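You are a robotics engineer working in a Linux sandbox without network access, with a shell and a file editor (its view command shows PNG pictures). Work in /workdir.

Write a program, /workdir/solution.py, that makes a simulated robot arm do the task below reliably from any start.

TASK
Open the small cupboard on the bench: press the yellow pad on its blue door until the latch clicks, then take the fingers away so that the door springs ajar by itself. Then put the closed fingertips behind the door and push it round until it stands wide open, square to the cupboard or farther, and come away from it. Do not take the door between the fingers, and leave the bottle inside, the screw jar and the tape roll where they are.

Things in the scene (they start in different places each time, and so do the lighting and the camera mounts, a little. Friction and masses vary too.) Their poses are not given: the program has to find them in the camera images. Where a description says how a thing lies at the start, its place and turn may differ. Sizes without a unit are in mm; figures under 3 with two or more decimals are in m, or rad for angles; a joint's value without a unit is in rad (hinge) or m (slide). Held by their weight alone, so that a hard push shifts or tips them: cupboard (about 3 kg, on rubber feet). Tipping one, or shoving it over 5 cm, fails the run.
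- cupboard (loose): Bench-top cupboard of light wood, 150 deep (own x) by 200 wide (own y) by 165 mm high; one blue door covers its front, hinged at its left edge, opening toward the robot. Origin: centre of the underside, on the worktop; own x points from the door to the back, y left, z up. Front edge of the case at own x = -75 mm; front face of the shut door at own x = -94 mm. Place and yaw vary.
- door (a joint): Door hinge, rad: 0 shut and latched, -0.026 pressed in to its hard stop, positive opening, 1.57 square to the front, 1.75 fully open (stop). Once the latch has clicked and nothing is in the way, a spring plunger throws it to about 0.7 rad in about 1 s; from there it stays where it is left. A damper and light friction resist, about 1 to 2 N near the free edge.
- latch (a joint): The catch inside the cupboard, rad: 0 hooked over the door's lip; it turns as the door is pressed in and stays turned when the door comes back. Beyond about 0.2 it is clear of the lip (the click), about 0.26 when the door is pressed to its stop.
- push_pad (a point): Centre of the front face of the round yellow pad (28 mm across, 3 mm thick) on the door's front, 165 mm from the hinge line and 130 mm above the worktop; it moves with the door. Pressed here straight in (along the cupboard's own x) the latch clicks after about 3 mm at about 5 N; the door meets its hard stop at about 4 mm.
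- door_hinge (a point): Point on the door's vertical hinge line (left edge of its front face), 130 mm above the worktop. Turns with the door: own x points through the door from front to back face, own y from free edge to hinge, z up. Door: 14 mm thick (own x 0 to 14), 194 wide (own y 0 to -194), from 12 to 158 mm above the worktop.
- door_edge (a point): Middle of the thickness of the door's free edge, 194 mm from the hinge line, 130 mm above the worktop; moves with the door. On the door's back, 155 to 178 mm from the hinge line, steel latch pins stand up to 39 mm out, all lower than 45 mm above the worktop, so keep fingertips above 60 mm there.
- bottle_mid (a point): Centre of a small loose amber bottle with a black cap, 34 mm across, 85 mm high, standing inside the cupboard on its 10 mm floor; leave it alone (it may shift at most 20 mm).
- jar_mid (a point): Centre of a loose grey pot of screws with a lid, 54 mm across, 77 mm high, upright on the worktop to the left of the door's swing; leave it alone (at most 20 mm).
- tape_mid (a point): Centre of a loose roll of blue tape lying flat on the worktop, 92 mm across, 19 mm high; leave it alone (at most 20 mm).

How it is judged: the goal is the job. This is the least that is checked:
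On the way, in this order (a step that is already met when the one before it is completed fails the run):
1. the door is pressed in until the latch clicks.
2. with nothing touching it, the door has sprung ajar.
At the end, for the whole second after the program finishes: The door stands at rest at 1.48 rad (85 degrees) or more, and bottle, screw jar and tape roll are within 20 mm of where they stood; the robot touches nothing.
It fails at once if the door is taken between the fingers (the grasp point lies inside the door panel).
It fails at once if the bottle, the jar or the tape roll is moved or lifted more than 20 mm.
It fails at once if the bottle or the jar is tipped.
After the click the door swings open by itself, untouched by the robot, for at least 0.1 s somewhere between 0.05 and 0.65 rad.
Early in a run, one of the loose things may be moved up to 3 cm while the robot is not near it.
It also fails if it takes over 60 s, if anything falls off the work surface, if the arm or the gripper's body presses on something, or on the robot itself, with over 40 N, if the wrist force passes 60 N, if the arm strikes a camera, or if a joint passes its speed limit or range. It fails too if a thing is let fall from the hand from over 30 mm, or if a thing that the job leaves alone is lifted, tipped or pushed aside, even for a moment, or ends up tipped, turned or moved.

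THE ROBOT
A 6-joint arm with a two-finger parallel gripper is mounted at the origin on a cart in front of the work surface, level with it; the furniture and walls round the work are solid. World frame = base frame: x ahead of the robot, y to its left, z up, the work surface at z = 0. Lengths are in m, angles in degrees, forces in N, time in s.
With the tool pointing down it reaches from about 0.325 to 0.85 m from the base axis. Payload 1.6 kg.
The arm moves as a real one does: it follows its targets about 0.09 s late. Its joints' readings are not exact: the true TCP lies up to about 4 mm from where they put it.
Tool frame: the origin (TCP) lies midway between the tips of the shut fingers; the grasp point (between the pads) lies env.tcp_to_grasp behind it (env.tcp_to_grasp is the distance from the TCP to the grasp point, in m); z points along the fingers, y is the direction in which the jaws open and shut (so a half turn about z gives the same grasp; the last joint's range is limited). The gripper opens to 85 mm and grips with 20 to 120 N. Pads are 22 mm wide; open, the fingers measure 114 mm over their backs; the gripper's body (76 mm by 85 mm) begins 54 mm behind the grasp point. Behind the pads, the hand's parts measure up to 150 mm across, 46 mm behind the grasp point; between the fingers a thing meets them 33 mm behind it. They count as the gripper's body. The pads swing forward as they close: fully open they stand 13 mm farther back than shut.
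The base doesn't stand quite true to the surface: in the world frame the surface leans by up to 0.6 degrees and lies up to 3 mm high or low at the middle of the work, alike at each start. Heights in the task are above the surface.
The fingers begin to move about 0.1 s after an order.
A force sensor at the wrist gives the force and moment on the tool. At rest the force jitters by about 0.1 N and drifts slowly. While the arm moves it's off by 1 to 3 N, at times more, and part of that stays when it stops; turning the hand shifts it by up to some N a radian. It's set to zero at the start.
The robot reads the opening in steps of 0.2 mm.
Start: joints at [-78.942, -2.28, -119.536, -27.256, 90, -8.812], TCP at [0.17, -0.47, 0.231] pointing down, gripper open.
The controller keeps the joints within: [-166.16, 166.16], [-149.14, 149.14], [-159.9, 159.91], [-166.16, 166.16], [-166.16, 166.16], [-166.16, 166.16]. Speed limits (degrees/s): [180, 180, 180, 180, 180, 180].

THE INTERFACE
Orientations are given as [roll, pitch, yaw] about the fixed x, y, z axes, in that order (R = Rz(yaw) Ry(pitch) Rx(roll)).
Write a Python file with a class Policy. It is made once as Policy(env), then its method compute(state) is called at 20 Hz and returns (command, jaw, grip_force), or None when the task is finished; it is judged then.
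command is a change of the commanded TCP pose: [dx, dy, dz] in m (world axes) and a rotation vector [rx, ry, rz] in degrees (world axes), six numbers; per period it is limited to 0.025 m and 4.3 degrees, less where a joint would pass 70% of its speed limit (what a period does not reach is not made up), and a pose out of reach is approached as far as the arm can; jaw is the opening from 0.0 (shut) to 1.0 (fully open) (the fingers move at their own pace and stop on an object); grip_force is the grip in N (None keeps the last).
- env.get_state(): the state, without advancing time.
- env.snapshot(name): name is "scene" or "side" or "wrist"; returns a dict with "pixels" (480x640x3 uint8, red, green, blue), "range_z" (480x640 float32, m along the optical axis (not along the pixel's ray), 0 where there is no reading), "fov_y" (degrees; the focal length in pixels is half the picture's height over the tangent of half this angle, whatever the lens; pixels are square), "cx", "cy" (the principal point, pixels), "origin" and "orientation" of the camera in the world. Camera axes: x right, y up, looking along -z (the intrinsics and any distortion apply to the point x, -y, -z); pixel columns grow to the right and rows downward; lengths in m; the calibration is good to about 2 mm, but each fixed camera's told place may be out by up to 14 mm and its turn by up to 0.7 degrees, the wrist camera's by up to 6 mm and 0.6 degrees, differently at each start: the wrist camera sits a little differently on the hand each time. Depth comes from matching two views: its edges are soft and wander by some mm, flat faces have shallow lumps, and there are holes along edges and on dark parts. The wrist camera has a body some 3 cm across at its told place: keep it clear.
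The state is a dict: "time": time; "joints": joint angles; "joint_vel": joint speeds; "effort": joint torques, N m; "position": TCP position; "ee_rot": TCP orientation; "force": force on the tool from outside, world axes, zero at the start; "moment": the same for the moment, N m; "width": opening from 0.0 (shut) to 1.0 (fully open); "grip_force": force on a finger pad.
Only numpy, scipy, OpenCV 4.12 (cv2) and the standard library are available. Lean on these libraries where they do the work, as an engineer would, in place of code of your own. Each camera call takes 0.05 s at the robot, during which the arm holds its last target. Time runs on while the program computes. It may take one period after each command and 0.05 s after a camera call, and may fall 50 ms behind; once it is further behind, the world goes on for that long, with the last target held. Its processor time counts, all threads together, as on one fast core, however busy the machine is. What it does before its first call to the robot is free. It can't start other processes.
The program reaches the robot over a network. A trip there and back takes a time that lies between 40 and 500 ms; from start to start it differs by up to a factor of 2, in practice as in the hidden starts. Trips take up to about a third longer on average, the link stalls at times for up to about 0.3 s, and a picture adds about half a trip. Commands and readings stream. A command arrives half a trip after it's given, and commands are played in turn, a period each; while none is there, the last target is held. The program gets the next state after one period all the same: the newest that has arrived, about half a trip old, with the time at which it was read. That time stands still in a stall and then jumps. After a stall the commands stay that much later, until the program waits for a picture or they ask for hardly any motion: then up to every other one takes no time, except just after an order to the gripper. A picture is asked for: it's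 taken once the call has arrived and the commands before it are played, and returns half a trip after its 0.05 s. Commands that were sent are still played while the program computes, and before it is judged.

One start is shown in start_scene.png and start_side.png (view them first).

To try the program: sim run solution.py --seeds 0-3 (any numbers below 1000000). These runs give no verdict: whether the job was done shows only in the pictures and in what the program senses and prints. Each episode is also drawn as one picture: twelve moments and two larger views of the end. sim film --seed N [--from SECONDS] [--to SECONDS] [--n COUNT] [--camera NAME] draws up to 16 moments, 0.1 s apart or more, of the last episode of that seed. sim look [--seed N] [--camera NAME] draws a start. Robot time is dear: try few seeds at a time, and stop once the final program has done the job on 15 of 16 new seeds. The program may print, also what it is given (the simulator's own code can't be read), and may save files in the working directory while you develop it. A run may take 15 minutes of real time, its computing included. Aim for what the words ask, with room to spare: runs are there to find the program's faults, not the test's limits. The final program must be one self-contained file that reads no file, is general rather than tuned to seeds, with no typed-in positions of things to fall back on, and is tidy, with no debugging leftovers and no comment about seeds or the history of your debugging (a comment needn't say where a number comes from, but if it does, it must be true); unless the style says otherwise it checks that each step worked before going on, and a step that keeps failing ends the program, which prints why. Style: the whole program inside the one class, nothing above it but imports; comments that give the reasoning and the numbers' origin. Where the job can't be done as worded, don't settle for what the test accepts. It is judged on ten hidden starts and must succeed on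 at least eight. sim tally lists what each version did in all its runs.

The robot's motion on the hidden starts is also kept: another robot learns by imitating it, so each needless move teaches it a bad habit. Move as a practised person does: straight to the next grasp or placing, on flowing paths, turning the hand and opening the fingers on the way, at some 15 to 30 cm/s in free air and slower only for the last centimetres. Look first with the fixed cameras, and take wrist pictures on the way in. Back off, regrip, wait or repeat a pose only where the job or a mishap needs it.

View /workdir/start_scene.png

View /workdir/start_side.png

```bash
cd /workdir; ls -la; sim --help; sim run --help; sim film --help; sim look --help; nproc; python3 -c "import numpy, scipy, cv2; print(numpy.__version__, scipy.__version__)"; python3 -c "import matplotlib"
```

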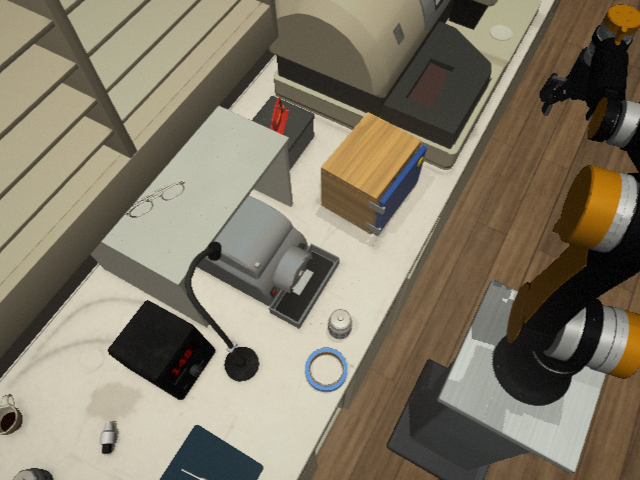

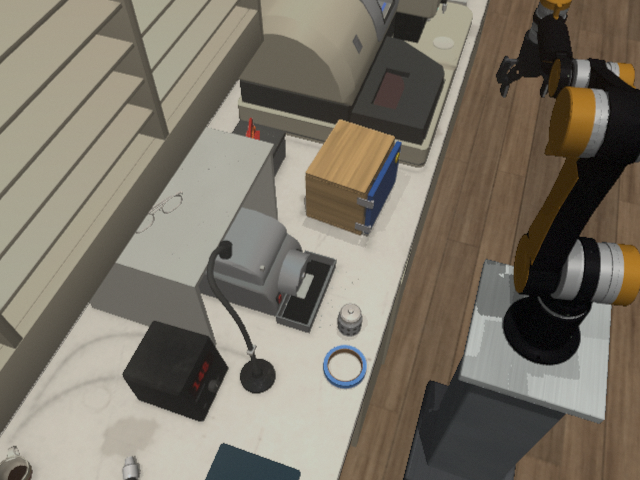

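```text
total 948
drwxr-xr-x  3 agent agent   4096 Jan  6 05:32 .
drwxr-xr-x 23 root  root    4096 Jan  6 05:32 ..
drwxr-xr-x  2 agent agent   4096 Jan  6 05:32 pics
-rw-r--r--  1 agent agent 515290 Jan  1  1970 start_scene.png
-rw-r--r--  1 agent agent 439728 Jan  1  1970 start_side.png
usage: sim [-h] {run,look,film,tally} ...

positional arguments:
  {run,look,film,tally}

options:
  -h, --help            show this help message and exit
usage: sim run [-h] [--seeds SEEDS] [--film] program

positional arguments:
  program

options:
  -h, --help     show this help message and exit
  --seeds SEEDS
  --film
usage: sim film [-h] [--seed SEED] [--from START] [--to STOP] [--n N]
                [--camera CAMERA]

options:
  -h, --help       show this help message and exit
  --seed SEED
  --from START
  --to STOP
  --n N
  --camera CAMERA
usage: sim look [-h] [--seed SEED] [--camera CAMERA]

options:
  -h, --help       show this help message and exit
  --seed SEED
  --camera CAMERA
4
2.3.5 1.16.1
Traceback (most recent call last):
  File "<string>", line 1, in <module>
    import matplotlib
ModuleNotFoundError: No module named 'matplotlib'
```

```bash
cd /workdir; mkdir -p data; cat > grab.py <<'E'
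import numpy as np, pickle, os, time
class Policy:
    def __init__(s, env):
        s.env=env
        print([a for a in dir(env) if not a.startswith('_')], env.tcp_to_grasp)
        d={'state':env.get_state()}
        print(d['state'])
        for n in ('scene','side','wrist'):
            d[n]=env.snapshot(n)
            print(n,{k:v for k,v in d[n].items() if k not in('pixels','range_z')}, env.get_state()['time'])
        i=len(os.listdir('/workdir/data'))
        pickle.dump(d,open('/workdir/data/g%d.pkl'%i,'wb'))
    def compute(s,state): return None
E
sim run grab.py --seeds 0-3; ls data pics
```

```text
seed 0: ran (2.14 s)
  peaks (forces smoothed over 0.04 s; joint_speed as a share of its limit): {'wrist_N': 0.01, 'joint_speed': 0.0}
  printed:
    ['IKError', 'get_state', 'snapshot', 'tcp_to_grasp'] 0.0187
    {'time': 0.0, 'joints': array([ -79.00849056,   -2.27903396, -119.5394545 ,  -27.12466905,
             89.94853025,   -8.81254994]), 'joint_vel': array([ 0.0483665 , -0.03757662, -0.05822564, -0.02575749, -0.07486573,
            0.0225189 ]), 'effort': array([ 9.54305396e-02, -1.97131107e+01,  1.97666559e+01, -4.31085593e+00,
            3.70006754e-03,  3.74753864e-03]), 'position': array([ 0.16910223, -0.46993575,  0.23079959]), 'ee_rot': array([ 1.79969935e+02,  1.42034203e-01, -7.01959169e+01]), 'force': array([0., 0., 0.]), 'moment': array([-8.44786072e-05, -1.18864099e-03,  7.19021298e-04]), 'grip_force': 0.0, 'width': 0.9993559718969554}
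    scene {'fov_y': 49.71395847289796, 'cx': 327.1084137866343, 'cy': 245.40908987771496, 'origin': array([0.24929271, 0.4334749 , 1.1287128 ]), 'orientation': array([  26.66841207,    0.26947925, -153.31297336])} 0.2083
    side {'fov_y': 44.860805080029884, 'cx': 325.2571525596768, 'cy': 242.160987034606, 'origin': array([0.2560827 , 0.74150684, 1.14673883]), 'orientation': array([  37.2839361 ,   -0.16367491, -162.05132597])} 0.4917
    wrist {'fov_y': 58.08271447861312, 'cx': 324.94015466177507, 'cy': 244.90074369105903, 'origin': array([ 0.21491074, -0.53771598,  0.3741845 ]), 'orientation': array([-1.81240843e+01,  1.12962761e-02, -1.60254678e+02])} 0.7667
seed 1: ran (1.87 s)
  peaks (forces smoothed over 0.04 s; joint_speed as a share of its limit): {'wrist_N': 0.01, 'joint_speed': 0.0}
  printed:
    ['IKError', 'get_state', 'snapshot', 'tcp_to_grasp'] 0.0187
    {'time': 0.0, 'joints': array([ -79.00828558,   -2.27884611, -119.53974036,  -27.12487308,
             89.94858815,   -8.81200776]), 'joint_vel': array([-0.01293035,  0.00563339, -0.04515208,  0.00744467,  0.09570428,
            0.09986145]), 'effort': array([ 9.74832011e-02, -1.97255231e+01,  1.97713408e+01, -4.30945020e+00,
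            1.41599737e-02,  8.77599793e-03]), 'position': array([ 0.16910391, -0.46993397,  0.23079616]), 'ee_rot': array([ 1.79970033e+02,  1.42291546e-01, -7.01962540e+01]), 'force': array([0., 0., 0.]), 'moment': array([0.01377703, 0.00918415, 0.00519133]), 'grip_force': 0.0, 'width': 0.9993559718969554}
    scene {'fov_y': 49.71395847289796, 'cx': 327.1084137866343, 'cy': 245.40908987771496, 'origin': array([0.26888641, 0.45420896, 1.12362233]), 'orientation': array([ 2.69211537e+01,  6.55409537e-02, -1.48849101e+02])} 0.15
    side {'fov_y': 44.860805080029884, 'cx': 325.2571525596768, 'cy': 242.160987034606, 'origin': array([0.27407141, 0.74560734, 1.17077694]), 'orientation': array([  36.95284945,   -0.31176938, -163.53220842])} 0.3333
    wrist {'fov_y': 58.08271447861312, 'cx': 324.94015466177507, 'cy': 244.90074369105903, 'origin': array([ 0.21490518, -0.53771641,  0.37418017]), 'orientation': array([-1.81242366e+01,  1.13298969e-02, -1.60254688e+02])} 0.5333
seed 2: ran (1.81 s)
  peaks (forces smoothed over 0.04 s; joint_speed as a share of its limit): {'wrist_N': 0.01, 'joint_speed': 0.0}
  printed:
    ['IKError', 'get_state', 'snapshot', 'tcp_to_grasp'] 0.0187
    {'time': 0.0, 'joints': array([ -79.00800968,   -2.27883909, -119.53960853,  -27.12468816,
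             89.94836514,   -8.81184331]), 'joint_vel': array([-0.02398411, -0.04970915,  0.08690879,  0.04311542,  0.05275399,
           -0.04265876]), 'effort': array([ 9.54645441e-02, -1.97338669e+01,  1.97662860e+01, -4.31104463e+00,
            4.55896616e-03, -6.85716218e-03]), 'position': array([ 0.16910536, -0.46993348,  0.23079661]), 'ee_rot': array([ 1.79969821e+02,  1.42385015e-01, -7.01961425e+01]), 'force': array([0., 0., 0.]), 'moment': array([-0.00021149,  0.0020015 ,  0.00150932]), 'grip_force': 0.0, 'width': 0.9993559718969554}
    scene {'fov_y': 49.71395847289796, 'cx': 327.1084137866343, 'cy': 245.40908987771496, 'origin': array([0.24206946, 0.43961905, 1.12944333]), 'orientation': array([ 2.67088349e+01, -1.07311381e-01, -1.49981931e+02])} 0.125
    side {'fov_y': 44.860805080029884, 'cx': 325.2571525596768, 'cy': 242.160987034606, 'origin': array([0.28133688, 0.74549178, 1.16722333]), 'orientation': array([  36.32640232,    0.91173132, -161.90321893])} 0.3
    wrist {'fov_y': 58.08271447861312, 'cx': 324.94015466177507, 'cy': 244.90074369105903, 'origin': array([ 0.21489794, -0.53772441,  0.37417696]), 'orientation': array([-1.81243615e+01,  1.13212101e-02, -1.60254673e+02])} 0.4667
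seed 3: ran (2.08 s)
  peaks (forces smoothed over 0.04 s; joint_speed as a share of its limit): {'wrist_N': 0.01, 'joint_speed': 0.0}
  printed:
    ['IKError', 'get_state', 'snapshot', 'tcp_to_grasp'] 0.0187
    {'time': 0.0, 'joints': array([ -79.00820848,   -2.27887598, -119.53981326,  -27.12471146,
             89.94886403,   -8.81211576]), 'joint_vel': array([-0.03858181,  0.03429618,  0.04024161,  0.06076019, -0.01846677,
           -0.02184291]), 'effort': array([ 8.75421060e-02, -1.97478852e+01,  1.97641535e+01, -4.30042509e+00,
            9.02570726e-03, -1.39615929e-03]), 'position': array([ 0.16910539, -0.46993246,  0.2307952 ]), 'ee_rot': array([ 1.79970337e+02,  1.42451580e-01, -7.01960688e+01]), 'force': array([0., 0., 0.]), 'moment': array([-0.01084589,  0.00169876,  0.00826809]), 'grip_force': 0.0, 'width': 0.9993559718969554}
    scene {'fov_y': 49.71395847289796, 'cx': 327.1084137866343, 'cy': 245.40908987771496, 'origin': array([0.25426211, 0.45309004, 1.13422718]), 'orientation': array([  26.89299711,   -0.86721939, -148.59343521])} 0.1917
    side {'fov_y': 44.860805080029884, 'cx': 325.2571525596768, 'cy': 242.160987034606, 'origin': array([0.25566074, 0.74661168, 1.16551488]), 'orientation': array([  36.73579437,   -1.37335969, -158.80003201])} 0.45
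    wrist {'fov_y': 58.08271447861312, 'cx': 324.94015466177507, 'cy': 244.90074369105903, 'origin': array([ 0.21490671, -0.53771758,  0.37418263]), 'orientation': array([-1.81240803e+01,  1.13061480e-02, -1.60254665e+02])} 0.7167
4 run
data:
g0.pkl
g1.pkl
g2.pkl
g3.pkl

pics:
```

```bash
cd /workdir; cat > util.py <<'E'
import numpy as np, pickle, cv2
from scipy.spatial.transform import Rotation as R
def cloud(s):
    z=s['range_z']; f=240/np.tan(np.radians(s['fov_y'])/2)
    v,u=np.mgrid[:480,:640]
    p=np.stack([(u-s['cx'])/f*z,-(v-s['cy'])/f*z,-z],-1)
    return p@R.from_euler('xyz',s['orientation'],degrees=True).as_matrix().T+s['origin'], z>0
def top(snaps,x0=0.1,x1=1.0,y0=-0.7,y1=0.5,res=0.002):
    H=int((x1-x0)/res);W=int((y1-y0)/res)
    im=np.zeros((H,W,3),np.uint8); hz=np.zeros((H,W),np.uint8)
    P=[];C=[]
    for s in snaps:
        p,ok=cloud(s); ok&=(p[...,2]>-0.03)&(p[...,2]<0.5); P.append(p[ok]);C.append(s['pixels'][ok])
    P=np.concatenate(P);C=np.concatenate(C);o=np.argsort(P[:,2]);P=P[o];C=C[o]
    r=((x1-P[:,0])/res).astype(int);c=((y1-P[:,1])/res).astype(int);k=(r>=0)&(r<H)&(c>=0)&(c<W)
    im[r[k],c[k]]=C[k][:,::-1]; hz[r[k],c[k]]=np.clip(P[k,2]/0.35*255+10,1,255)
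    h=cv2.applyColorMap(hz,cv2.COLORMAP_TURBO);h[hz==0]=0
    for I in(im,h):
        for x in np.arange(x0,x1,.1): cv2.line(I,(0,int((x1-x)/res)),(W,int((x1-x)/res)),(90,90,90));cv2.putText(I,'%.1f'%x,(0,int((x1-x)/res)),0,.4,(0,255,0))
        for y in np.arange(y0,y1,.1): cv2.line(I,(int((y1-y)/res),0),(int((y1-y)/res),H),(90,90,90));cv2.putText(I,'%.1f'%y,(int((y1-y)/res),10),0,.4,(0,255,0))
    return im,h
E
python3 -c "
from util import *
rows=[]
for i in range(4):
    d=pickle.load(open('data/g%d.pkl'%i,'rb'))
    rows.append(np.hstack(top([d['scene'],d['side']])))
cv2.imwrite('t.png',np.vstack(rows))
cv2.imwrite('u.png',np.vstack([np.hstack([pickle.load(open('data/g%d.pkl'%i,'rb'))[n]['pixels'][...,::-1] for n in ('scene','side','wrist')]) for i in range(4)]))
"
```

View /workdir/t.png

View /workdir/u.png

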